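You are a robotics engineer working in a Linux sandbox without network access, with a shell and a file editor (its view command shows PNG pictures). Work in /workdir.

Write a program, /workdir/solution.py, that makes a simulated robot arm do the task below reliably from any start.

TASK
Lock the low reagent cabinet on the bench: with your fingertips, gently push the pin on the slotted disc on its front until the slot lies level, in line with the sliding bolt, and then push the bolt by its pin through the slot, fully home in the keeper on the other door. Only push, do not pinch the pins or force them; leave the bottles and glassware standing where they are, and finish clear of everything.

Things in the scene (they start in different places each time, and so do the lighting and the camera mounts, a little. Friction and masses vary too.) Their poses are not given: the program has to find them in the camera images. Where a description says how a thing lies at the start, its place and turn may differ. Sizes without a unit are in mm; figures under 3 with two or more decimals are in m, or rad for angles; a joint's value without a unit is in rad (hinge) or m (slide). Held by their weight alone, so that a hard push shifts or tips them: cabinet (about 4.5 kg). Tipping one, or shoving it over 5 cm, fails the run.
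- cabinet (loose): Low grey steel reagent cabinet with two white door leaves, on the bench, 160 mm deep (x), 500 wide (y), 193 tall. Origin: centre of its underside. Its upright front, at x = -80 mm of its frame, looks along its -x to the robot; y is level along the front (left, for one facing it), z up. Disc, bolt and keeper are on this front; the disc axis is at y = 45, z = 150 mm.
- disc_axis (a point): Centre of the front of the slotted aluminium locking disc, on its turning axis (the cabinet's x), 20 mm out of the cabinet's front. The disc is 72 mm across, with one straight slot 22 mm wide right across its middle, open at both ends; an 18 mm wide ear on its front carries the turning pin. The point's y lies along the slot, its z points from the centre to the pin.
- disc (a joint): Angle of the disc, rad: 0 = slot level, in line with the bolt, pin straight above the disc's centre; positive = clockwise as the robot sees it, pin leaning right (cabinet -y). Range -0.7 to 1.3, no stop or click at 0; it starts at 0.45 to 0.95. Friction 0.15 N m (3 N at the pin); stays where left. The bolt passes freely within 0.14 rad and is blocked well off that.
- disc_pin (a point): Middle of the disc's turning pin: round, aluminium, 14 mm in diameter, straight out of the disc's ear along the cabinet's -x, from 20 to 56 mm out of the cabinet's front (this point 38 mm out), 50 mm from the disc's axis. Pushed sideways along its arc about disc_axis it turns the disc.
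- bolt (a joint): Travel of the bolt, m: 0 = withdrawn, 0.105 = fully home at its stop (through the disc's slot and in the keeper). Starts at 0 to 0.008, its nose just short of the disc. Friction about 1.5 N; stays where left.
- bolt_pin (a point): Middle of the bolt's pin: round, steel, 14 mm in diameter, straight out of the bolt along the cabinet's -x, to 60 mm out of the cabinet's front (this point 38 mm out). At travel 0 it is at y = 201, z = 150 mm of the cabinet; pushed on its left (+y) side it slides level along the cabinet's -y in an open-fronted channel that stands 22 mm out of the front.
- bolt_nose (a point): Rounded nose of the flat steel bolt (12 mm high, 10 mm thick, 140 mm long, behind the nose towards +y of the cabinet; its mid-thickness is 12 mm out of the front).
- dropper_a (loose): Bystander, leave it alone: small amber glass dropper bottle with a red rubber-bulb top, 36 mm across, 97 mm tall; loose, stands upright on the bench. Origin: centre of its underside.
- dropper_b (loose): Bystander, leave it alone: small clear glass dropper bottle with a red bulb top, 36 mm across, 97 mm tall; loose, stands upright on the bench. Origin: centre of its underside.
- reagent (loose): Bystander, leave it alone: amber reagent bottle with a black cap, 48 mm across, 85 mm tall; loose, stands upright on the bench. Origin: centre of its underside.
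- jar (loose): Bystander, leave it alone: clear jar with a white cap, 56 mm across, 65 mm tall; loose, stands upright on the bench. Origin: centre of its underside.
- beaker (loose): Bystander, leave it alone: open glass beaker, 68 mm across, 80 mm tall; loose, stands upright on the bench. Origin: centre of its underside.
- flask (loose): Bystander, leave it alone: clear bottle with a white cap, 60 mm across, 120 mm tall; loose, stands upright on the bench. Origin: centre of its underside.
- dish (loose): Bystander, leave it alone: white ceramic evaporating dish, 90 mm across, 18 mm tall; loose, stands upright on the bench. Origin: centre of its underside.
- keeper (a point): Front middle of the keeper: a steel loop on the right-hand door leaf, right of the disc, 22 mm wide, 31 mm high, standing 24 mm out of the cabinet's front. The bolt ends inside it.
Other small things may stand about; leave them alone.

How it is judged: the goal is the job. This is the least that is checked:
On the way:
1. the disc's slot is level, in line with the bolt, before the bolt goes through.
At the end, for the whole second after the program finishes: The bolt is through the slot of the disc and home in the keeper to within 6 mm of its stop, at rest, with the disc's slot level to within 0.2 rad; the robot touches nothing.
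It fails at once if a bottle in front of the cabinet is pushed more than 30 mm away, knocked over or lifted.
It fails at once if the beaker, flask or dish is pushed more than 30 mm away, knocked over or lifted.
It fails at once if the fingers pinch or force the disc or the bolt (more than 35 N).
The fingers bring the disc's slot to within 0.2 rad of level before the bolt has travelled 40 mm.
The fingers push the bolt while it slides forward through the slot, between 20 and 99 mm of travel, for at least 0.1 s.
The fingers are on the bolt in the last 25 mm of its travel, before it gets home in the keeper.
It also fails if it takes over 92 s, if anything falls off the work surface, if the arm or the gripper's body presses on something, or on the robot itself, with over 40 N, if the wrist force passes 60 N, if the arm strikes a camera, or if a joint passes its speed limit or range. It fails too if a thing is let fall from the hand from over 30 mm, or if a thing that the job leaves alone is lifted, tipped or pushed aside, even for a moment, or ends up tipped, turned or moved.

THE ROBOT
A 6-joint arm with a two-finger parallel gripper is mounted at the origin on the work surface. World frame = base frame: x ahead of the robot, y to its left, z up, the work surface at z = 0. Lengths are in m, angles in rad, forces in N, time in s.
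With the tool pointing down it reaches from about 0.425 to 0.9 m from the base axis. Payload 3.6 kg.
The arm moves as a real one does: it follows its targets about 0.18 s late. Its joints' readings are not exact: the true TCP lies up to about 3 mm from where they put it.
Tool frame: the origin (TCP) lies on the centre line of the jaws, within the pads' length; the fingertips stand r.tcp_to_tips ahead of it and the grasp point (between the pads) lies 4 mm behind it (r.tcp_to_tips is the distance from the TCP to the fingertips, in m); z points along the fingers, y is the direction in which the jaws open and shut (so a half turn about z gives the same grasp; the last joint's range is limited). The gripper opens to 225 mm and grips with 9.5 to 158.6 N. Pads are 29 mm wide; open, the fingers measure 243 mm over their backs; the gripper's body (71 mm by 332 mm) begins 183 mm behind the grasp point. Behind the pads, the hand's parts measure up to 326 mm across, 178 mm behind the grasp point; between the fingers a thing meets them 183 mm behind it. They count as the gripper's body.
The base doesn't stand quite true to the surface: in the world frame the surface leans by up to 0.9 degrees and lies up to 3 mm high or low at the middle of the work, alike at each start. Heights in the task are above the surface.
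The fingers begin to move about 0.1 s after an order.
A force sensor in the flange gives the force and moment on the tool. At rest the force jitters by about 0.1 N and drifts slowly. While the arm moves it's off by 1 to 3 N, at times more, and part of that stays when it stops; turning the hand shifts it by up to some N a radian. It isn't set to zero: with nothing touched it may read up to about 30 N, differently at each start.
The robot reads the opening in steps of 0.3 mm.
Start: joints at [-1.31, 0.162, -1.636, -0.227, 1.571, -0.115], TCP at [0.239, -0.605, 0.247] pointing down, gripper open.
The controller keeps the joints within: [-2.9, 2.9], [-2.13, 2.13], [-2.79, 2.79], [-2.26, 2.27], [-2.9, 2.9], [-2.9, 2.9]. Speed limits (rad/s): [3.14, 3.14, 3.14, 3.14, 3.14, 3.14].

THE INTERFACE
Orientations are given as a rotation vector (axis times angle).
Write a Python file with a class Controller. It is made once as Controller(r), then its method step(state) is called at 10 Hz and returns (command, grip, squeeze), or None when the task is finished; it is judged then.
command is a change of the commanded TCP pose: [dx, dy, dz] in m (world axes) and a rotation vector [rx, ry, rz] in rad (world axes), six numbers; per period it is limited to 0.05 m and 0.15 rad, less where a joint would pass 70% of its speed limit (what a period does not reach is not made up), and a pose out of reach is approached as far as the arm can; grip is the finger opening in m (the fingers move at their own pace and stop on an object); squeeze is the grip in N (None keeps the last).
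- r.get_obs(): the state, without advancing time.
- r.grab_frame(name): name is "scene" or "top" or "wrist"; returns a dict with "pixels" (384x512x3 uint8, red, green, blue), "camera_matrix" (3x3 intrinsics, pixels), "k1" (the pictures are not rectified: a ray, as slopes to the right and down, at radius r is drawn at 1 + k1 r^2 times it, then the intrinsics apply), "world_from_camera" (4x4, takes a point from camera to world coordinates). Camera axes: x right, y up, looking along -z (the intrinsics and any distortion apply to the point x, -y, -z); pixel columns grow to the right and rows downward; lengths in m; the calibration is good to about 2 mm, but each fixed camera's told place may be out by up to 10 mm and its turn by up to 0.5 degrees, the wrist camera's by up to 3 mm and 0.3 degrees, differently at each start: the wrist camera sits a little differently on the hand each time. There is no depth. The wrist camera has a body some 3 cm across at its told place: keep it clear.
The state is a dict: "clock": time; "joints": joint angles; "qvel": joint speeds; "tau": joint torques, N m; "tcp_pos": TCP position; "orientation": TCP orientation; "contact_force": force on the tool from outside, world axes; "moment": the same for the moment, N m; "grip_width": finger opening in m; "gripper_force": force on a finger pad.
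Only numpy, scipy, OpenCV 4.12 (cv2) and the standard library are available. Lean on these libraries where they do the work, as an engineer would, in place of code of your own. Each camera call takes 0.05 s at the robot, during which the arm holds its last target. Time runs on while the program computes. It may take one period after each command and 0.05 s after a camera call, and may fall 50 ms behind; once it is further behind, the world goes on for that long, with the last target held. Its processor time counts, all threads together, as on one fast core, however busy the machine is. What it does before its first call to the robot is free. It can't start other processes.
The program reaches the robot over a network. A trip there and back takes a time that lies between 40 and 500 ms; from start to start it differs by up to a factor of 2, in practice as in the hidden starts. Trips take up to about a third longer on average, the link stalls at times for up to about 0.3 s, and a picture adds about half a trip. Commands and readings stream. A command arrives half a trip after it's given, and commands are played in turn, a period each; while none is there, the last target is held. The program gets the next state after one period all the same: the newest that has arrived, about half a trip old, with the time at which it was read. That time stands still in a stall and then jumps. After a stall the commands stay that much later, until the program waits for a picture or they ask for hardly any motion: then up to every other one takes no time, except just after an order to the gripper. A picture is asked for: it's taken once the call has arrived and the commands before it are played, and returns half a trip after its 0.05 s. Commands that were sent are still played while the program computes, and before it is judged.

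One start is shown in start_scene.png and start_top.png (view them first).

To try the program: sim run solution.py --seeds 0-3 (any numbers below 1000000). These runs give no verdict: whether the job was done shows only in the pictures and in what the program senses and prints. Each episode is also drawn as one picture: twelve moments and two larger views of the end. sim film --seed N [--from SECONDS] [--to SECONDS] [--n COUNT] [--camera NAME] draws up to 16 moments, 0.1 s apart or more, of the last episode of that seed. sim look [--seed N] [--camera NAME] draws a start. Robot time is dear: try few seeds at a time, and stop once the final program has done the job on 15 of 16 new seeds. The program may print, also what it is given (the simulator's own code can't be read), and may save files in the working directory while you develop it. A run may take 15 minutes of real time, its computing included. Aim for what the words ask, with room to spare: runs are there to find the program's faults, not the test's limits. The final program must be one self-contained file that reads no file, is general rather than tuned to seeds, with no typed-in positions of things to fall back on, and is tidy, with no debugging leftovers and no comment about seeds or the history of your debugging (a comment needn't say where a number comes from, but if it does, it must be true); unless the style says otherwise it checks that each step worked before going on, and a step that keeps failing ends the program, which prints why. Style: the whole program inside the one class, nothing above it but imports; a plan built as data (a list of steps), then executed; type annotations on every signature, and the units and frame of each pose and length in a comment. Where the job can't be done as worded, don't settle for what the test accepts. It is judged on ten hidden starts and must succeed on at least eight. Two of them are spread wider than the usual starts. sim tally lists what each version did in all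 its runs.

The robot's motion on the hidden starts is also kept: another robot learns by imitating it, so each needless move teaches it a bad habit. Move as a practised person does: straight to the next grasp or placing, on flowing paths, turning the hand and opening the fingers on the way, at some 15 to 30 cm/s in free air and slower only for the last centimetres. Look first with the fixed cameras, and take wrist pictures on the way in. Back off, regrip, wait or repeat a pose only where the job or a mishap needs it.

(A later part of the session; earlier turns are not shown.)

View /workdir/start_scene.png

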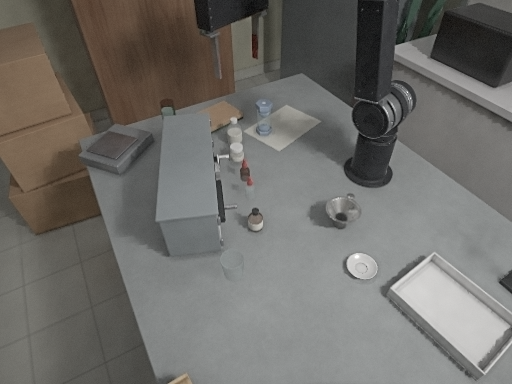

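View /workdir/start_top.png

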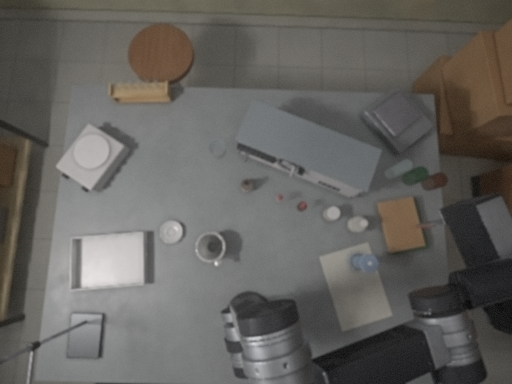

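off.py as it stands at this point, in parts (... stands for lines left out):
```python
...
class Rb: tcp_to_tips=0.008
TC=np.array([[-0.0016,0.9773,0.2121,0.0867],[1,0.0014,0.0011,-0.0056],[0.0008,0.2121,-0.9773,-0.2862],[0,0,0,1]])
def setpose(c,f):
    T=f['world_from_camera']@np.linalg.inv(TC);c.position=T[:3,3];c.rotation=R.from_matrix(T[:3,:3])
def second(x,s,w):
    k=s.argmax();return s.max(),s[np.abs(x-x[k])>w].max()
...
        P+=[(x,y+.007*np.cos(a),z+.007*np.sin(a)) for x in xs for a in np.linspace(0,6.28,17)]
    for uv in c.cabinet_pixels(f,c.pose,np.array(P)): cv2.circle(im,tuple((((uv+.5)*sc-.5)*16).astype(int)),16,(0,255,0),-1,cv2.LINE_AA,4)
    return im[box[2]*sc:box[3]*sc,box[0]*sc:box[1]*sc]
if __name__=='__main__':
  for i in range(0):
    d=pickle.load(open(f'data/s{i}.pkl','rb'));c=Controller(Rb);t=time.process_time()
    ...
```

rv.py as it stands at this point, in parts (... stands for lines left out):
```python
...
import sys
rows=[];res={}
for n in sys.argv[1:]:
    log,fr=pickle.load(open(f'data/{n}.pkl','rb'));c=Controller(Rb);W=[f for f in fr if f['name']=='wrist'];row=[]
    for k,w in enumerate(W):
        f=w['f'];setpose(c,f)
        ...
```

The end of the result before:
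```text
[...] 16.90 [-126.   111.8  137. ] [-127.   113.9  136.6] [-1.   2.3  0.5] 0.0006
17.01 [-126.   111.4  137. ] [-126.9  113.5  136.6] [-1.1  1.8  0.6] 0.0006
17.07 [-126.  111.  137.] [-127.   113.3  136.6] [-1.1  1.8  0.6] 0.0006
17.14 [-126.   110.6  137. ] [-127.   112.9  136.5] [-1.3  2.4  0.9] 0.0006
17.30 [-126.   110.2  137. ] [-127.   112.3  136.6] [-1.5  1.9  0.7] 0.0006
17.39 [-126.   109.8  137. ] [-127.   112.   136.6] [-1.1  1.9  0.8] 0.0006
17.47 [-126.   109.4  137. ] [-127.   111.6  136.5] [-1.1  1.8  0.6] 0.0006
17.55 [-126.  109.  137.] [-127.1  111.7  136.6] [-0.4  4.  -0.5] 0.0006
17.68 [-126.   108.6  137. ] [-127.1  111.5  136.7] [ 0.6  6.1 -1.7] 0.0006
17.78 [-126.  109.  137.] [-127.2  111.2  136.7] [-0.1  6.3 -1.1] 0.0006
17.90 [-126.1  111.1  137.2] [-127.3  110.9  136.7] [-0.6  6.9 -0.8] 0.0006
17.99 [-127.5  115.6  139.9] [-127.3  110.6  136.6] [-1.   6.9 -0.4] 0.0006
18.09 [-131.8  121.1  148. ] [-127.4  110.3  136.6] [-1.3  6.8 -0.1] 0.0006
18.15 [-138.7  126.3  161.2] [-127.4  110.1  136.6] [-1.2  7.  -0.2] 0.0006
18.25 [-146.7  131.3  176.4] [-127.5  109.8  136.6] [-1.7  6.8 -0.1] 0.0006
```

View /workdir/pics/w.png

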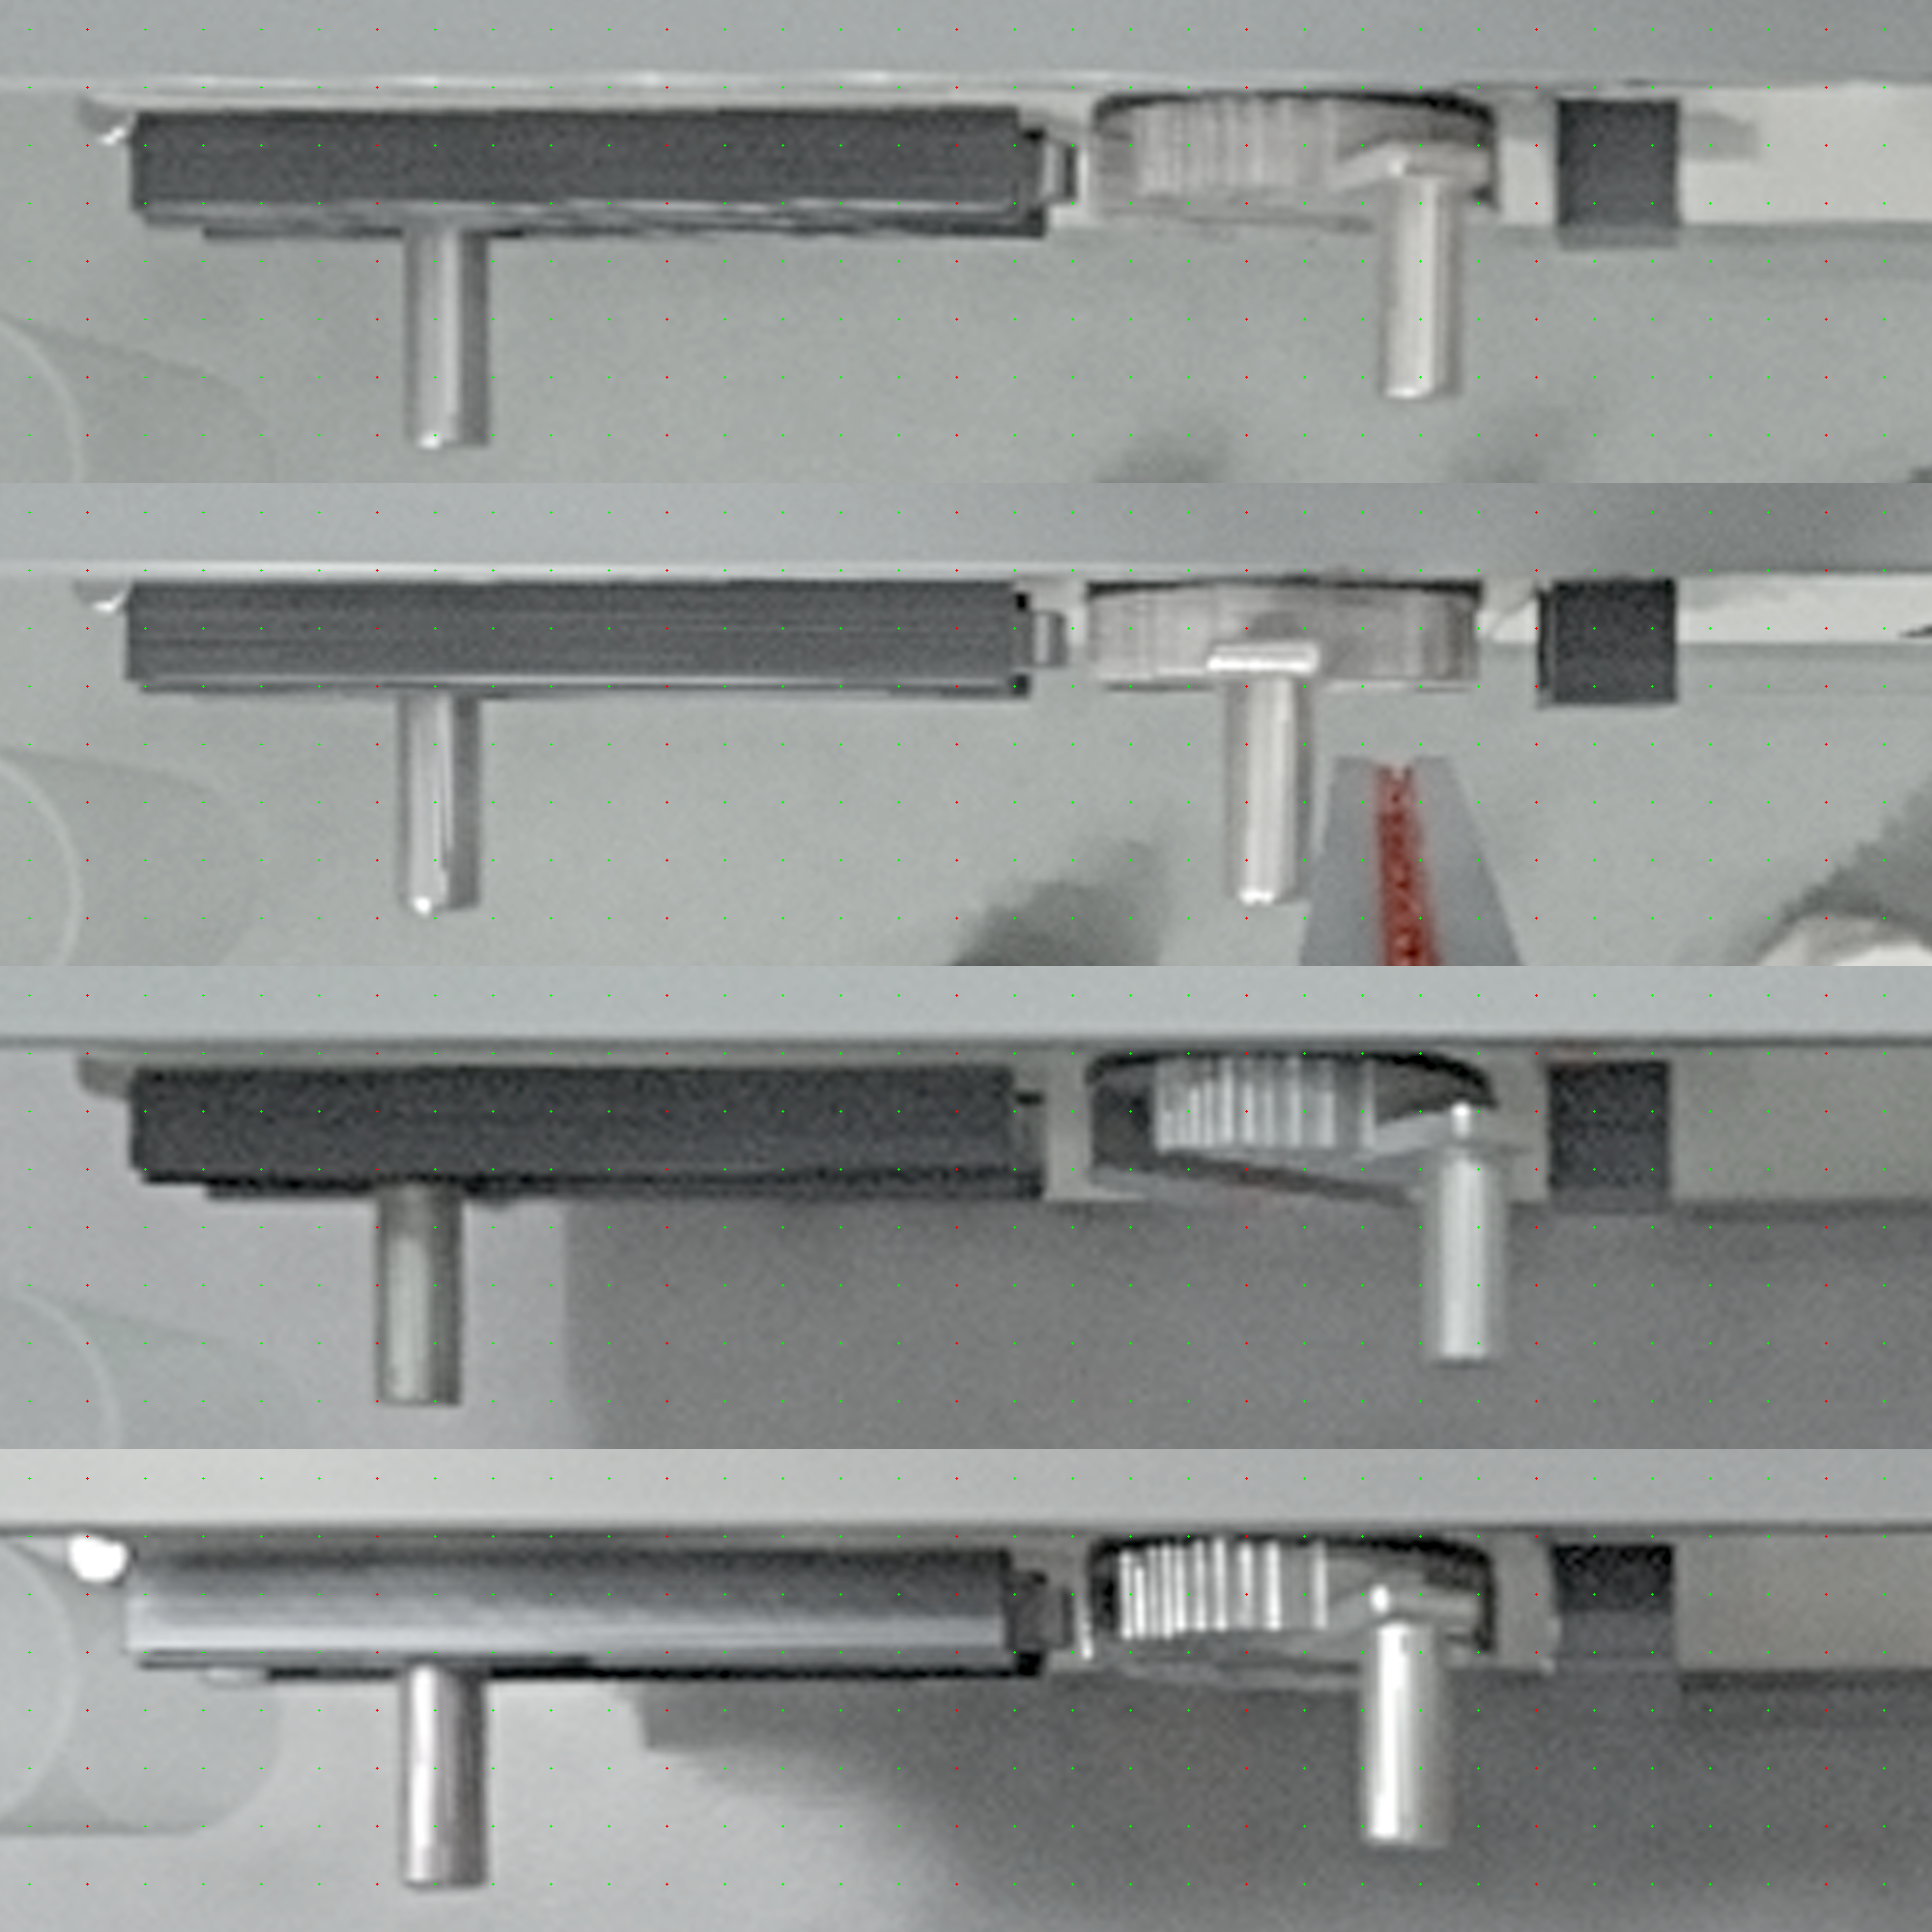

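```bash
cd /workdir; cat > solution.py <<'E'
import itertools
from typing import Any, Callable, Generator, NamedTuple, Optional

import cv2
import numpy as np
from scipy.ndimage import gaussian_filter1d, map_coordinates
from scipy.optimize import least_squares
from scipy.spatial.transform import Rotation, Slerp


class Controller:
    """Locks the reagent cabinet by pushing its two pins with the shut fingers.

    Lengths are in m, angles in rad, forces in N, times in s, picture places in px (column, row).
    Frames: "world" is the robot's base; "cabinet" has its origin under the cabinet's
    middle, x into its front, y to the left, z up; "tool" is at the TCP.
    A cabinet pose is (x, y, z, rotation vector) of the cabinet frame in the world.
    """

    # An action yields one TCP command per period and raises Mishap if it goes wrong.
    Action = Generator[np.ndarray, None, None]

    class Mishap(Exception):
        """A step did not work; the message says why."""

    class Step(NamedTuple):
        name: str
        action: Callable[[], Any]
        check: Callable[[], Any]
        tries: int

    class Waypoint(NamedTuple):
        tip: np.ndarray  # middle of the shut fingertips, m, cabinet frame
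        speed: float  # on the way to this point, m/s

    PERIOD = 0.1  # s
    SQUEEZE = 15.0  # N, holds the empty fingers shut

    # The cabinet, m, cabinet frame. Boxes are (lowest corner, highest corner).
    LID = ((-0.0855, -0.253, 0.189), (0.083, 0.253, 0.193))
    CHANNEL = ((-0.102, 0.090, 0.140), (-0.083, 0.243, 0.160))
    KEEPER = ((-0.104, -0.024, 0.1345), (-0.083, -0.002, 0.1655))
    RIGHT_DOOR = ((-0.083, -0.240, 0.014), (-0.080, -0.040, 0.180))  # the part right of the keeper
    DISC_Y, LOCK_Z = 0.045, 0.150  # disc axis; the bolt slides at the same height
    PIN_ARM, PIN_RADIUS = 0.050, 0.007
    DISC_PIN_X = (-0.109, -0.136)  # the part of each pin that stands free
    BOLT_PIN_X = (-0.110, -0.140)
    BOLT_PIN_Y, BOLT_HOME = 0.201, 0.105  # the pin at no travel; the travel at the stop

    # Where to look for the pins at the start and later: disc angle, rad; bolt travel, m.
    DISC_START, DISC_RANGE = (0.2, 1.3), (-0.7, 1.3)
    BOLT_START, BOLT_RANGE = (-0.003, 0.020), (-0.003, 0.108)

    # The shut fingers.
    FINGER_HALF = 0.009  # m, from the centre line to a finger's back
    SEAM_END = (0.0107, 0.0, 0.008)  # m, tool frame: where the pads' red seam is seen to end
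    TILT = 0.25  # rad from straight down, tips towards the cabinet; much more would overfold the elbow

    # Where the fingertips work, m, cabinet frame.
    VIEW_TIP = (-0.175, -0.020, 0.240)
    PUSH_X = -0.126  # on the pins, clear of disc, channel and keeper
    OVER_Z = 0.230  # passes above both pins and the lid
    GAP = 0.011  # left between a finger and a pin it is not pushing

    FAST, BRISK, NEAR, PUSH, CREEP = 0.28, 0.18, 0.08, 0.04, 0.0035  # m/s
    TURN_RATE = 0.7  # rad/s

    LEVEL = 0.07  # rad, disc angle that counts as level
    PASSABLE = 0.14  # rad, disc angle up to which the bolt passes
    HOME = 0.004  # m, bolt shortfall that counts as home
    STOP_FORCE = 3.0  # N, rise that tells the bolt is on its stop
    JAM_FORCE = 12.0  # N, rise that breaks off a push

    def __init__(self, r: Any) -> None:
        self.r = r
        self.state: dict = {}
        self.position = np.zeros(3)  # commanded TCP, m, world
        self.rotation = Rotation.identity()  # commanded tool orientation, world
        self.pose = np.zeros(6)  # cabinet pose
        self.camera_shift = np.zeros(3)  # wrist camera's true place less its told one, m, camera frame
        self.disc_angle = 0.0  # rad
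        self.bolt_travel = 0.0  # m
        self.plan = [
            self.Step("find the cabinet", self.take_up_pose, self.check_bench, 2),
            self.Step("find the lock", self.go_to_view, self.check_lock_in_view, 3),
            self.Step("level the slot", self.push_disc, self.check_level, 4),
            self.Step("push the bolt home", self.push_bolt, self.check_locked, 3),
        ]
        self.commands = self.execute()

    def step(self, state: dict) -> Optional[tuple[np.ndarray, float, float]]:
        self.state = state
        command = next(self.commands, None)
        return None if command is None else (command, 0.0, self.SQUEEZE)

    def execute(self) -> Action:
        """Run the plan; a step is repeated if its check fails, and ends the program if it keeps failing."""
        for step in self.plan:
            for attempt in range(1, step.tries + 1):
                try:
                    yield from step.action() or ()
                    step.check()
                    break
                except self.Mishap as mishap:
                    print(f"{step.name}, try {attempt} of {step.tries}: {mishap}")
            else:
                print(f"Giving up: could not {step.name}.")
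                return
        print(f"Locked: disc at {self.disc_angle:.3f} rad, bolt at {self.bolt_travel * 1000:.1f} mm.")

    # ---------------------------------------------------------------- actions

    def go_to_view(self) -> Action:
        """Bring the hand above and before the lock, turning it and shutting the fingers on the way."""
        yield from self.move([self.Waypoint(np.array(self.VIEW_TIP), self.FAST)], blend=0.22)
        yield from self.settle()

    def push_disc(self) -> Action:
        """Push the disc's pin along its arc to the top, and ease off."""
        start = self.disc_angle
        side = -np.sign(start)  # the side of the pin that the fingers are on, along cabinet y
        beside = side * (self.PIN_RADIUS + self.FINGER_HALF)  # m
        # The tips reach below the pin and rise faster than it does, so that friction helps it round.
        arc = [self.disc_pin(angle) + (0.0, beside, -0.009 - 0.019 * abs(angle))
               for angle in np.linspace(start, 0.0, 8)]
        # A rising run-up: the arm lags where it turns from down to up, which must be over before it touches.
        run_up = arc[0] + (0.0, side * 1.3 * self.GAP, -1.2 * self.GAP)
        yield from self.push(self.way_down_to(run_up) + [self.Waypoint(tip, self.PUSH) for tip in arc])
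        eased = self.tip() + (0.0, side * self.GAP, self.GAP)
        yield from self.move([self.Waypoint(eased, self.NEAR)], blend=0.06)
        yield from self.settle()

    def push_bolt(self) -> Action:
        """Slide the bolt to its stop, and withdraw."""
        if abs(self.disc_angle) > self.PASSABLE and self.bolt_travel < self.BOLT_START[1]:
            yield from self.push_disc()
            self.check_level()
        path = self.way_down_to(self.bolt_push_tip(self.bolt_travel - self.GAP))
        path.append(self.Waypoint(self.bolt_push_tip(self.BOLT_HOME - 0.002), self.PUSH * 1.25))
        if (yield from self.push(path)):
            yield from self.seat_bolt()
        eased = self.tip() + (0.0, self.GAP, 0.0)
        clear = np.array([self.VIEW_TIP[0], eased[1] + self.GAP, self.OVER_Z])
        yield from self.move([self.Waypoint(eased, self.NEAR), self.Waypoint(clear, self.BRISK)])
        yield from self.settle()

    def seat_bolt(self) -> Action:
        """Creep on until the stop is felt, at most a few millimetres past where it should be."""
        along = Rotation.from_rotvec(self.pose[3:]).apply((0.0, -1.0, 0.0))  # unit vector, world
        sliding = self.state["contact_force"]  # N, world
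        while self.tip()[1] > self.bolt_push_tip(self.BOLT_HOME + 0.0035)[1]:
            if (sliding - self.state["contact_force"]) @ along > self.STOP_FORCE:
                return
            yield self.command_to(self.position + along * self.CREEP * self.PERIOD, self.rotation)

    # ---------------------------------------------------------------- checks

    def check_bench(self) -> None:
        """Place the cabinet to a centimetre or two with the fixed cameras."""
        self.pose = self.search_bench(self.r.grab_frame("top"), self.r.grab_frame("scene"))

    def check_lock_in_view(self) -> None:
        """Measure cabinet and pins with the wrist camera."""
        frame = self.wrist_picture()
        self.camera_shift = self.measure_camera_shift(frame)
        self.pose = self.locate_cabinet(frame, first=True)
        self.disc_angle = self.measure_disc(frame, self.DISC_START)
        self.bolt_travel = self.measure_bolt(frame, self.BOLT_START)

    def check_level(self) -> None:
        """See that the slot is level; the cabinet is placed anew, as a push may shift it."""
        frame = self.wrist_picture()
        self.pose = self.locate_cabinet(frame, first=False)
        self.disc_angle = self.measure_disc(frame, self.DISC_RANGE)
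        if abs(self.disc_angle) > self.LEVEL:
            raise self.Mishap(f"the disc stands at {self.disc_angle:.2f} rad")

    def check_locked(self) -> None:
        """See that the bolt is home and the slot still level."""
        frame = self.wrist_picture()
        self.pose = self.locate_cabinet(frame, first=False)
        self.bolt_travel = self.measure_bolt(frame, self.BOLT_RANGE)
        self.disc_angle = self.measure_disc(frame, self.DISC_RANGE)
        if self.bolt_travel < self.BOLT_HOME - self.HOME or abs(self.disc_angle) > self.PASSABLE:
            raise self.Mishap(f"the bolt stands at {self.bolt_travel * 1000:.0f} mm, "
                              f"the disc at {self.disc_angle:.2f} rad")

    # ---------------------------------------------------------------- geometry

    def disc_pin(self, angle: float) -> np.ndarray:
        """The point of the disc pin's axis that the fingers push at, m, cabinet frame."""
        return np.array([self.PUSH_X, self.DISC_Y - self.PIN_ARM * np.sin(angle),
                         self.LOCK_Z + self.PIN_ARM * np.cos(angle)])

    def bolt_push_tip(self, travel: float) -> np.ndarray:
        """Fingertips that touch the left of the bolt's pin at this travel, m, cabinet frame."""
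        return np.array([self.PUSH_X, self.BOLT_PIN_Y - travel + self.PIN_RADIUS + self.FINGER_HALF,
                         self.LOCK_Z - 0.011])

    def tip(self) -> np.ndarray:
        """The commanded fingertips, m, cabinet frame."""
        return self.to_cabinet(self.pose, self.position + self.rotation.apply((0.0, 0.0, self.r.tcp_to_tips)))

    @staticmethod
    def to_world(pose: np.ndarray, points: np.ndarray) -> np.ndarray:
        """Take points (m) from the cabinet frame to the world."""
        return points @ Rotation.from_rotvec(pose[3:]).as_matrix().T + pose[:3]

    @staticmethod
    def to_cabinet(pose: np.ndarray, points: np.ndarray) -> np.ndarray:
        """Take points (m) from the world to the cabinet frame."""
        return (points - pose[:3]) @ Rotation.from_rotvec(pose[3:]).as_matrix()

    # ---------------------------------------------------------------- motion

    def way_down_to(self, goal: np.ndarray) -> list[Waypoint]:
        """Path to a spot (m, cabinet frame) beside a pin, over whatever pins lie between."""
        here = self.tip()
        above = goal + (-0.008, 0.0, 0.032)
        path = [self.Waypoint(above, self.BRISK), self.Waypoint(goal, self.NEAR)]
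        if here[0] < self.PUSH_X - 0.030:
            return path
        if abs(goal[1] - here[1]) < 0.030:
            return path[1:]
        up = np.array([above[0], here[1], self.OVER_Z])
        across = up + (0.0, 0.6 * (goal[1] - here[1]), 0.0)
        return [self.Waypoint(up, 1.5 * self.NEAR), self.Waypoint(across, self.BRISK)] + path

    def move(self, path: list[Waypoint], blend: float = 0.1) -> Action:
        """Follow the waypoints in one flowing move, its corners and ends rounded over `blend` s."""
        facing = Rotation.from_rotvec(self.pose[3:]) * Rotation.from_euler("xy", [np.pi, -self.TILT])
        tips = self.to_world(self.pose, np.array([point.tip for point in path]))
        positions = np.vstack([self.position, tips - facing.apply((0.0, 0.0, self.r.tcp_to_tips))])  # TCP, m, world
        durations = np.linalg.norm(np.diff(positions, axis=0), axis=1) / [point.speed for point in path]
        durations[0] = max(durations[0], (facing * self.rotation.inv()).magnitude() / self.TURN_RATE)
        times = np.r_[0.0, np.cumsum(np.maximum(durations, 0.01))]
        knots = np.column_stack([positions, np.arange(len(times)) > 0])  # the last column is the turn's share
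        fine = 10  # samples per period
        tick, lead = self.PERIOD / fine, 2 * blend
        clock = np.arange(np.ceil((times[-1] + 2 * lead) / self.PERIOD) * fine + 1) * tick - lead
        track = np.column_stack([np.interp(clock, times, column) for column in knots.T])
        track = gaussian_filter1d(track, blend / tick, axis=0, mode="nearest", truncate=2.0)[fine::fine]
        turns = Slerp([0.0, 1.0], Rotation.concatenate([self.rotation, facing]))(np.clip(track[:, 3], 0.0, 1.0))
        for position, rotation in zip(track[:, :3], turns):
            yield self.command_to(position, rotation)

    def push(self, path: list[Waypoint]) -> Generator[np.ndarray, None, bool]:
        """Follow the waypoints, but give way if the force grows; tells whether it got to the end."""
        unloaded = self.state["contact_force"]  # N, world
        for command in self.move(path):
            yield command
            force = np.linalg.norm(self.state["contact_force"] - unloaded)
            if force > self.JAM_FORCE:
                print(f"Push broken off: the fingers met {force:.0f} N.")
                yield self.command_to(np.array(self.state["tcp_pos"]), self.rotation)
                return False
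        return True

    @staticmethod
    def settle() -> Action:
        """Let the arm catch up with its target."""
        for _ in range(2):
            yield np.zeros(6)

    def command_to(self, position: np.ndarray, rotation: Rotation) -> np.ndarray:
        """The command that takes the TCP to this pose (m, world)."""
        command = np.r_[position - self.position, (rotation * self.rotation.inv()).as_rotvec()]
        self.position, self.rotation = position, rotation
        return command

    def take_up_pose(self) -> None:
        """Count moves from where the resting arm is."""
        self.position = np.array(self.state["tcp_pos"])
        self.rotation = Rotation.from_rotvec(self.state["orientation"])

    def wrist_picture(self) -> dict:
        """A wrist picture, taken with the arm where it was sent."""
        frame = self.r.grab_frame("wrist")
        self.state = self.r.get_obs()
        miss = np.linalg.norm(self.state["tcp_pos"] - self.position)  # m
        if miss > 0.008:
            self.take_up_pose()
        return frame

    # ---------------------------------------------------------------- vision: basics

    @staticmethod
    def project(frame: dict, points: np.ndarray, shift: np.ndarray) -> np.ndarray:
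        """Pixels of world points (m), for a camera `shift` (m, camera frame) off its told place."""
        pose, matrix = frame["world_from_camera"], frame["camera_matrix"]
        local = (points - pose[:3, 3]) @ pose[:3, :3] - shift
        slopes = local[..., :2] * (1.0, -1.0) / -local[..., 2:]
        slopes *= 1.0 + frame["k1"] * np.minimum((slopes ** 2).sum(-1, keepdims=True), 2.0)
        return slopes * matrix.diagonal()[:2] + matrix[:2, 2]

    def cabinet_pixels(self, frame: dict, pose: np.ndarray, points: np.ndarray) -> np.ndarray:
        """Wrist-picture pixels of points (m, cabinet frame)."""
        return self.project(frame, self.to_world(pose, points), self.camera_shift)

    @staticmethod
    def brightness(frame: dict, blur: float) -> np.ndarray:
        """Log brightness, in which contrast depends little on the lighting, smoothed over `blur` px."""
        return cv2.GaussianBlur(np.log(frame["pixels"].astype(np.float32).mean(2) + 30.0), (0, 0), blur)

    @staticmethod
    def sample(image: np.ndarray, pixels: np.ndarray) -> np.ndarray:
        """The image's values at these pixels."""
        return map_coordinates(image, np.moveaxis(pixels[..., ::-1], -1, 0), order=1, mode="nearest")

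    def slope(self, image: np.ndarray, pixels: np.ndarray, normals: np.ndarray) -> np.ndarray:
        """Rise of the image per px along the normals."""
        return self.sample(image, pixels + 0.5 * normals) - self.sample(image, pixels - 0.5 * normals)

    @staticmethod
    def normal_to(directions: np.ndarray) -> np.ndarray:
        """Unit vectors at right angles to these plane vectors."""
        return directions[..., ::-1] * (1.0, -1.0) / np.linalg.norm(directions, axis=-1, keepdims=True)

    # ---------------------------------------------------------------- vision: fixed cameras

    def search_bench(self, top: dict, scene: dict) -> np.ndarray:
        """Cabinet pose at which both pictures show the lid's outline, and the top one the dark channel."""
        cell, size = 0.004, 261  # a map of the bench: cell, m; cells a side
        middle = 0.65  # m, world x of the map's middle, halfway through the arm's reach
        axis = (np.arange(size) - size // 2) * cell
        grid = np.stack(np.meshgrid(axis + middle, axis, indexing="ij"), -1)  # m, world

        def plan_view(frame: dict, height: float) -> np.ndarray:
            pixels = self.project(frame, np.dstack([grid, np.full((size, size), height)]), np.zeros(3))
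            return cv2.remap(self.brightness(frame, 0.8), pixels.astype(np.float32), None,
                             cv2.INTER_LINEAR, borderMode=cv2.BORDER_REPLICATE)

        def at(image: np.ndarray, x: float, y: float) -> np.ndarray:
            return np.roll(image, (-round(x / cell), -round(y / cell)), (0, 1))

        def edges(rise: np.ndarray, across: int) -> np.ndarray:
            strength = np.abs(rise) / (np.abs(rise) + 0.013)
            return strength - 0.35 * (np.roll(strength, 3, across) + np.roll(strength, -3, across))

        def outline(view: np.ndarray) -> np.ndarray:
            x, y = self.LID[1][:2]
            long = cv2.blur(edges(cv2.blur(cv2.Sobel(view, -1, 0, 1, scale=1 / 8), (9, 1)), 0), (119, 1))
            short = cv2.blur(edges(cv2.blur(cv2.Sobel(view, -1, 1, 0, scale=1 / 8), (1, 9)), 1), (1, 35))
            return at(long, x, 0) + at(long, -x, 0) + 0.6 * (at(short, 0, y) + at(short, 0, -y))

        def channel(view: np.ndarray) -> np.ndarray:
            x, y, _ = np.mean(self.CHANNEL, 0)
            bar = cv2.blur(view, (35, 3))
            darker = np.minimum(at(bar, x + 0.024, y), at(bar, x - 0.024, y)) - at(bar, x, y)
            return 2.0 * np.clip(darker, 0.0, 0.3)

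        views = [plan_view(top, self.LID[1][2]), plan_view(scene, self.LID[1][2]), plan_view(top, self.LOCK_Z)]
        best, pose = -np.inf, np.zeros(6)
        for yaw in np.arange(-0.75, 0.76, 0.03):
            turn = cv2.getRotationMatrix2D((size // 2, size // 2), -np.degrees(yaw), 1.0)
            top_lid, scene_lid, top_lock = (
                cv2.warpAffine(view, turn, (size, size), borderMode=cv2.BORDER_REPLICATE) for view in views)
            # The dilation allows for the two cameras' disagreement.
            score = outline(top_lid) + channel(top_lock) + cv2.dilate(outline(scene_lid), np.ones((9, 9)))
            row, column = np.unravel_index(score.argmax(), score.shape)
            if score[row, column] > best:
                best, pose = score[row, column], np.array([middle, 0.0, 0.0, 0.0, 0.0, yaw])
                pose[:3] = self.to_world(pose, np.array([axis[row], axis[column], 0.0]))
        self.q = best  #DBG
        if best < 2.0:
            raise self.Mishap("nothing on the bench looks like the cabinet")
        return pose

    # ---------------------------------------------------------------- vision: wrist camera

    def seam_pixel(self, frame: dict, shift: np.ndarray) -> np.ndarray:
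        """Where the end of the pads' seam is due in a wrist picture just taken."""
        seam = self.state["tcp_pos"] + Rotation.from_rotvec(self.state["orientation"]).apply(self.SEAM_END)
        return self.project(frame, seam, shift)

    def in_view(self, frame: dict, pixels: np.ndarray) -> np.ndarray:
        """Which pixels lie in a wrist picture and show the scene rather than the hand."""
        seam = self.seam_pixel(frame, self.camera_shift)
        aside, below = np.moveaxis(pixels - seam, -1, 0)
        fingers = (below > -4) & (np.abs(aside - 0.06 * below) < 12 + 0.23 * below)
        inside = (pixels > 4).all(-1) & (pixels[..., 0] < frame["pixels"].shape[1] - 5)
        return inside & (below < 74) & ~fingers

    def measure_camera_shift(self, frame: dict) -> np.ndarray:
        """Mounting error of the wrist camera (m, camera frame), from the red seam of the shut pads."""
        due = self.seam_pixel(frame, np.zeros(3))
        left, top = int(due[0]) - 12, int(due[1]) - 8
        patch = frame["pixels"][top:top + 40, left:left + 28].astype(float)
        red = np.clip((patch[..., 0] - patch[..., 1:].mean(2)) / (patch.mean(2) + 20.0) - 0.15, 0.0, 0.35)
        if np.median(red[-12:].sum(1)) < 0.4:
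            raise self.Mishap("the shut pads are not in the wrist picture")
        columns = np.arange(red.shape[1])
        # Red bottle tops may show beside the tips, so only the strip that the fingers cover counts.
        red *= np.abs(columns + 1 - np.average(columns, weights=red[-12:].sum(0))) < 7.5
        widths = red.sum(1)
        gaps = np.flatnonzero(widths[:16] < np.median(widths[16:]) / 2)
        end = gaps[-1] + 0.5 if len(gaps) else due[1] - top
        rows = np.arange(int(end) + 3, len(red))
        line = np.polyfit(rows, red[rows] @ columns / np.maximum(widths[rows], 1e-6), 1, w=widths[rows])
        seen = np.array([left + np.polyval(line, end), top + end])
        depth = np.linalg.norm(self.position - frame["world_from_camera"][:3, 3])  # m
        return np.r_[(due - seen) * (1.0, -1.0) * depth / frame["camera_matrix"][0, 0], 0.0]

    def landmarks(self, frame: dict, pose: np.ndarray) -> tuple[np.ndarray, np.ndarray, np.ndarray]:
        """Visible outline points (m, cabinet frame), their outward picture normals, and which rim a dark part."""
        lid, channel, keeper = np.array(self.LID), np.array(self.CHANNEL), np.array(self.KEEPER)
        # An edge of a box runs along one axis (None) at the low (0) or high (1) side of the other two.
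        edges = [(lid, (0, None, 0), 0.014), (np.array(self.RIGHT_DOOR), (0, None, 0), 0.014)]
        edges += [(lid, sides, 0.008) for sides in ((None, 0, 1), (None, 1, 1))]
        edges += [(channel, sides, 0.007) for sides in ((1, None, 1), (0, None, 0))]
        edges += [(channel, sides, 0.002) for sides in ((None, 0, 1), (None, 1, 1))]
        edges += [(keeper, sides, 0.003) for sides in ((1, None, 1), (0, None, 0))]
        eye = self.to_cabinet(pose, frame["world_from_camera"][:3, 3])
        edges += [(keeper, (None, 0, int(eye[1] > keeper[0, 1])), 0.002),
                  (keeper, (None, 1, int(eye[1] < keeper[1, 1])), 0.002)]
        points, normals, darks = [], [], []
        self.ids = []  #DBG
        for box, sides, spacing in edges:
            start, end = (np.array([box[k if side is None else side, axis] for axis, side in enumerate(sides)])
                          for k in (0, 1))
            first, last, middle = self.cabinet_pixels(frame, pose, np.array([start, end, box.mean(0)]))
            normal = self.normal_to(last - first)
            line = np.linspace(start, end, int(np.linalg.norm(end - start) / spacing) + 2)[1:-1]
            points += list(line)
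            normals += [normal * np.sign(normal @ (first - middle))] * len(line)
            darks += [box is channel or box is keeper] * len(line)
            self.ids += [('L' if box is lid else 'C' if box is channel else 'K' if box is keeper else 'D') + ''.join('-' if q is None else str(q) for q in sides)] * len(line)  #DBG
        shown = self.in_view(frame, self.cabinet_pixels(frame, pose, np.array(points)))
        self.ids = np.array(self.ids)[shown]  #DBG
        return np.array(points)[shown], np.array(normals)[shown], np.array(darks)[shown]

    @staticmethod
    def contrast(rise: np.ndarray, dark: np.ndarray) -> np.ndarray:
        """Strength of landmark edges; a dark part counts less where it glares brighter than its ground."""
        return np.where(dark & (rise < 0.0), 0.4, 1.0) * np.abs(rise)

    def locate_cabinet(self, frame: dict, first: bool) -> np.ndarray:
        """Cabinet pose from a wrist picture; after the first, the cabinet can only have slid on the bench."""
        pose = self.search_front(frame, self.pose, 0.004, 9 if first else 4, 1.8)
        pose = self.search_front(frame, pose, 0.001, 4, 0.9)
        spread = (0.01, 0.01, 0.003, 0.005, 0.002, 0.02) if first else (0.01, 0.01, 0.0005, 0.001, 0.001, 0.02)
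        return self.fit_cabinet(frame, pose, np.array(spread))

    def search_front(self, frame: dict, rough: np.ndarray, step: float, count: int, blur: float) -> np.ndarray:
        """The cabinet pose, up to `count` steps (m) off the rough one, whose landmarks lie best on edges."""
        points, normals, dark = self.landmarks(frame, rough)
        if dark.sum() < 30:
            raise self.Mishap("the lock is not in the wrist picture")
        image = self.brightness(frame, blur)
        steps = np.arange(-count, count + 1) * step
        shifts = np.array(list(itertools.product(steps, steps, [0.0])))  # m, world
        best, found = -np.inf, rough
        for yaw in np.arange(-3, 4) * step / self.LID[1][1]:
            pose = rough + (0.0, 0.0, 0.0, 0.0, 0.0, yaw)
            pixels = self.project(frame, self.to_world(pose, points) + shifts[:, None], self.camera_shift)
            strength = self.contrast(self.slope(image, pixels, normals), dark)
            score = np.where(dark, np.tanh(strength / 0.08), 0.6 * np.tanh(strength / 0.04)).sum(1)
            if score.max() > best:
                best, found = score.max(), pose + np.r_[shifts[score.argmax()], 0.0, 0.0, 0.0]
        return found

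    def fit_cabinet(self, frame: dict, rough: np.ndarray, spread: np.ndarray) -> np.ndarray:
        """Refine a cabinet pose, good to `spread` (m and rad), by laying its landmarks on the nearest edges."""
        grey = cv2.GaussianBlur(frame["pixels"].astype(np.float32).mean(2), (0, 0), 0.8)
        pose = rough
        for reach in (4.0, 2.6, 2.0):  # px
            points, normals, dark = self.landmarks(frame, pose)
            offsets = np.arange(-reach, reach + 0.01, 0.2)
            probes = self.cabinet_pixels(frame, pose, points) + offsets[:, None, None] * normals
            rise = np.mean([self.slope(grey, probes + k * self.normal_to(normals), normals)
                            for k in (-1.5, 0.0, 1.5)], 0)
            strength = self.contrast(rise, dark)
            peak = strength.argmax(0)
            found = (strength.max(0) > 2.5) & (peak > 0) & (peak < len(offsets) - 1)
            edges = probes[peak, np.arange(len(points))]
            weights = found * np.where(dark, 1.0, 0.6)

            def misfit(trial: np.ndarray) -> np.ndarray:
                distance = ((self.cabinet_pixels(frame, trial, points) - edges) * normals).sum(1)
                return np.r_[weights * distance, 0.5 * (trial - rough) / spread]

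            def loss(squares: np.ndarray) -> np.ndarray:
                """Cauchy loss for the edges, plain squares for the pull towards the rough pose."""
                rho = np.array([np.log1p(squares), 1 / (1 + squares), -1 / (1 + squares) ** 2])
                rho[:, -6:] = squares[-6:], np.ones(6), np.zeros(6)
                return rho

            fit = least_squares(misfit, pose, loss=loss, f_scale=reach / 4, x_scale=spread, ftol=1e-4)
            pose = fit.x
        matched = (found & (np.abs(fit.fun[:-6]) < 1.0))[dark].mean()
        self.dbg = (points, normals, edges, found, self.ids); self.q = matched  #DBG
        if matched < 0.4:
            raise self.Mishap(f"only {matched:.0%} of the channel's and keeper's outline matches the picture")
        return pose

    def find_pin(self, frame: dict, centres: np.ndarray, span: tuple[float, float], name: str) -> int:
        """Index of the trial axis (y, z), spanning x (m, cabinet frame), that looks most like a pin.

        A pin shows two flanks and an end, and looks the same all along its length.
        """
        eye = self.to_cabinet(self.pose, frame["world_from_camera"][:3, 3])
        across = self.normal_to(centres - eye[1:])
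        image = self.brightness(frame, 0.7)

        def surface(xs: np.ndarray, shares: np.ndarray) -> np.ndarray:
            """Pixels [x, share, trial] at these x and these shares of the radius across the pin."""
            places = centres + self.PIN_RADIUS * shares[:, None, None] * across
            return self.cabinet_pixels(frame, self.pose, np.array([np.insert(places, 0, x, axis=2) for x in xs]))

        sides = surface(np.linspace(span[0], span[1] + 0.002, 24), np.array([-1.0, 1.0]))
        rise = self.slope(image, sides, self.normal_to(sides[-1] - sides[0]))
        rise = np.abs(rise.reshape(3, 8, 2, -1).mean(1))
        flanks = (rise / (rise + 0.025)).mean(0)
        shares = np.linspace(-0.75, 0.75, 5)
        body = self.sample(image, surface(np.linspace(span[0], span[1] + 0.003, 8), shares))
        beyond = self.sample(image, surface(span[1] - np.array([0.0035, 0.005]), shares))
        end = np.abs(body[-2:].mean(0) - beyond.mean(0)).mean(0)
        unevenness = np.abs(body - np.median(body, 0)).mean((0, 1))
        scores = np.sqrt(flanks.prod(0)) * end / (end + unevenness + 0.02) * self.in_view(frame, sides).all((0, 1))
        self.sc = scores  #DBG
        if scores.max() < 0.15:
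            raise self.Mishap(f"the {name}'s pin does not show")
        return int(scores.argmax())

    def measure_disc(self, frame: dict, limits: tuple[float, float]) -> float:
        """The disc's angle within these limits, rad."""
        angles = np.arange(*limits, 0.005)
        centres = np.array([self.disc_pin(angle)[1:] for angle in angles])
        found = self.find_pin(frame, centres, self.DISC_PIN_X, "disc")
        self.ds = angles, self.sc  #DBG
        return float(angles[found])

    def measure_bolt(self, frame: dict, limits: tuple[float, float]) -> float:
        """The bolt's travel within these limits, m."""
        travels = np.arange(*limits, 0.00025)
        centres = np.column_stack([self.BOLT_PIN_Y - travels, np.full(len(travels), self.LOCK_Z)])
        found = self.find_pin(frame, centres, self.BOLT_PIN_X, "bolt")
        self.bs = travels, self.sc  #DBG
        return float(travels[found])
E
python - <<'E'
s=open('off.py').read()
s=s[:s.index("if __name__")].replace("c.rotation=R.from_matrix(T[:3,:3])","c.rotation=R.from_matrix(T[:3,:3]);c.state=dict(tcp_pos=c.position,orientation=c.rotation.as_rotvec())")
open('off.py','w').write(s)
E
cat > rv.py <<'E'
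from off import *
import sys
rows=[];res={}
for n in sys.argv[1:]:
    log,fr=pickle.load(open(f'data/{n}.pkl','rb'));c=Controller(Rb);W=[f for f in fr if f['name']=='wrist'];row=[]
    c.pose=c.search_bench(fr[0]['f'],fr[1]['f']);print(n,'coarse',c.pose,c.q)
    for k,w in enumerate(W):
        f=w['f'];setpose(c,f);t=time.process_time()
        try:
            if k==0: c.camera_shift=c.measure_camera_shift(f)
            c.pose=c.locate_cabinet(f,k==0)
            c.disc_angle=c.measure_disc(f,c.DISC_RANGE if k else c.DISC_START)
            c.bolt_travel=c.measure_bolt(f,c.BOLT_RANGE if k else c.BOLT_START)
        except c.Mishap as e: print(e)
        print(k,c.measure_camera_shift(f)[:2]*1000,c.to_world(c.pose,np.array([-.1,.05,.15]))*1000,c.pose[3:],'%.2f'%c.q,'disc %.3f %.2f %.2f bolt %.4f %.2f %.2f t%.2f'%(c.disc_angle,*second(*c.ds,.06),c.bolt_travel,*second(*c.bs,.003),time.process_time()-t))
        if k in(0,1,len(W)-1):
            u,v=c.cabinet_pixels(f,c.pose,np.array([-.11,.075,.16])).astype(int);u=max(u-105,0)+105
            row.append(over(c,f,sc=4,box=(u-60,u+110,v-35,v+45)))
        p,nn,e,fo,ids=c.dbg;r=((e-c.cabinet_pixels(f,c.pose,p))*nn).sum(1)
        for i in set(ids):
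            if (fo&(ids==i)).any():res.setdefault((i,min(k,1)+(k==len(W)-1)),[]).append(round(float(np.median(r[fo&(ids==i)])),1))
    rows.append(np.hstack((row*3)[:3]))
for k in sorted(res):print(k[0],k[1],res[k])
for i in range(0,len(rows),6): cv2.imwrite(f'pics/w{i//6}.png',np.vstack(rows[i:i+6]))
E
python rv.py r_642_27 r_686_32 r_707_35
```

View /workdir/pics/w0.png

```text
r_642_27 coarse [ 0.6426  0.0279  0.      0.      0.     -0.33  ] 4.146828
0 [0.1811 2.6235] [556.4439 106.3326 149.8477] [ 0.0022  0.0022 -0.3025] 0.90 disc 0.545 0.52 0.31 bolt 0.0068 0.65 0.27 t0.24
1 [0.2554 3.5103] [557.9309 106.9841 149.347 ] [ 0.0019  0.0024 -0.3058] 0.87 disc -0.050 0.27 0.24 bolt 0.0065 0.63 0.28 t0.14
2 [0.1538 4.3972] [558.0206 107.0256 149.2714] [ 0.0018  0.0024 -0.307 ] 0.88 disc 0.010 0.59 0.31 bolt 0.0065 0.64 0.29 t0.14
3 [0.0317 4.3972] [558.935  104.9051 148.3251] [ 0.0013  0.0024 -0.3021] 0.87 disc 0.010 0.49 0.30 bolt 0.1060 0.55 0.23 t0.13
r_686_32 coarse [ 0.6867  0.0322  0.      0.      0.     -0.24  ] 3.279179
0 [ 0.6453 -0.0371] [600.2829 113.3979 149.6611] [-0.0001  0.0004 -0.2595] 0.64 disc 0.560 0.74 0.57 bolt 0.0065 0.59 0.37 t0.21
1 [ 0.3479 -0.0371] [597.5604 112.7223 148.7189] [-0.0005  0.0006 -0.2446] 0.60 disc -0.065 0.44 0.30 bolt 0.0043 0.69 0.38 t0.13
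2 [ 0.7294 -0.0371] [599.4821 112.6199 149.0158] [-0.0004  0.001  -0.242 ] 0.64 disc -0.025 0.77 0.50 bolt 0.1050 0.62 0.39 t0.14
r_707_35 coarse [0.708  0.0355 0.     0.     0.     0.06  ] 3.1656988
0 [ 1.1101 -0.0371] [605.3204  85.7699 149.644 ] [-0.0056  0.0034  0.0635] 0.73 disc 0.795 0.71 0.45 bolt 0.0025 0.69 0.45 t0.21
1 [ 0.9206 -0.0371] [604.3979  91.8339 149.4524] [-0.0062  0.0044  0.0416] 0.83 disc 0.105 0.27 0.18 bolt 0.0020 0.69 0.48 t0.13
2 [ 1.0789 -0.0371] [607.5207  89.5886 148.0618] [-0.0065  0.0043  0.0482] 0.68 disc 0.175 0.71 0.47 bolt 0.1053 0.32 0.25 t0.12
C-01 0 [-0.3, -0.2, -0.4]
C-01 1 [1.1, -1.1]
C-01 2 [-0.4, -0.0, -0.2]
C-11 0 [0.3, 0.7, -0.0]
C-11 1 [0.3, 0.7, -0.0, -0.1]
C-11 2 [-0.4, -0.0, -0.1]
C0-0 0 [0.3, 0.5, 1.0]
C0-0 1 [0.2, 0.2, 0.6, 0.6]
C0-0 2 [0.7, 1.0, 1.2]
C1-1 0 [0.3, 0.1, 0.0]
C1-1 1 [0.2, 0.2, 0.2, 0.4]
C1-1 2 [0.5, 0.3, 0.1]
D0-0 0 [-0.4, -0.4, -0.7]
D0-0 1 [-0.4, -0.9, -0.8, 0.0]
D0-0 2 [-0.1, -0.5, -0.5]
K-00 0 [0.0]
K-01 0 [-0.7, -0.2]
K-01 1 [-0.5, -0.9, -0.7, -0.3]
K-01 2 [-0.3, -0.0, -0.2]
K-10 1 [-0.5, -0.3, 0.6, -0.5]
K-10 2 [-0.3, 1.4, 0.9]
K-11 0 [-0.4, -1.0, -0.9]
K0-0 0 [0.2, 1.4]
K0-0 1 [-0.2, -0.2, -1.2, 0.4]
K0-0 2 [0.1, 1.5, -1.3]
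K1-1 0 [-0.0, 0.1, -0.7]
K1-1 1 [-0.4, -0.6, -1.1, -0.4]
K1-1 2 [0.1, 1.3, -0.9]
L-01 0 [-0.0, 0.1]
L-11 0 [-0.8, -0.4, -1.4]
L-11 1 [-0.9, -0.7, -0.4, -1.5]
L-11 2 [-0.2, 0.6, -1.2]
L0-0 0 [-0.0, 0.7, -0.6]
L0-0 1 [0.0, -0.1, -0.4, -1.1]
L0-0 2 [0.1, -0.1, -0.5]
```

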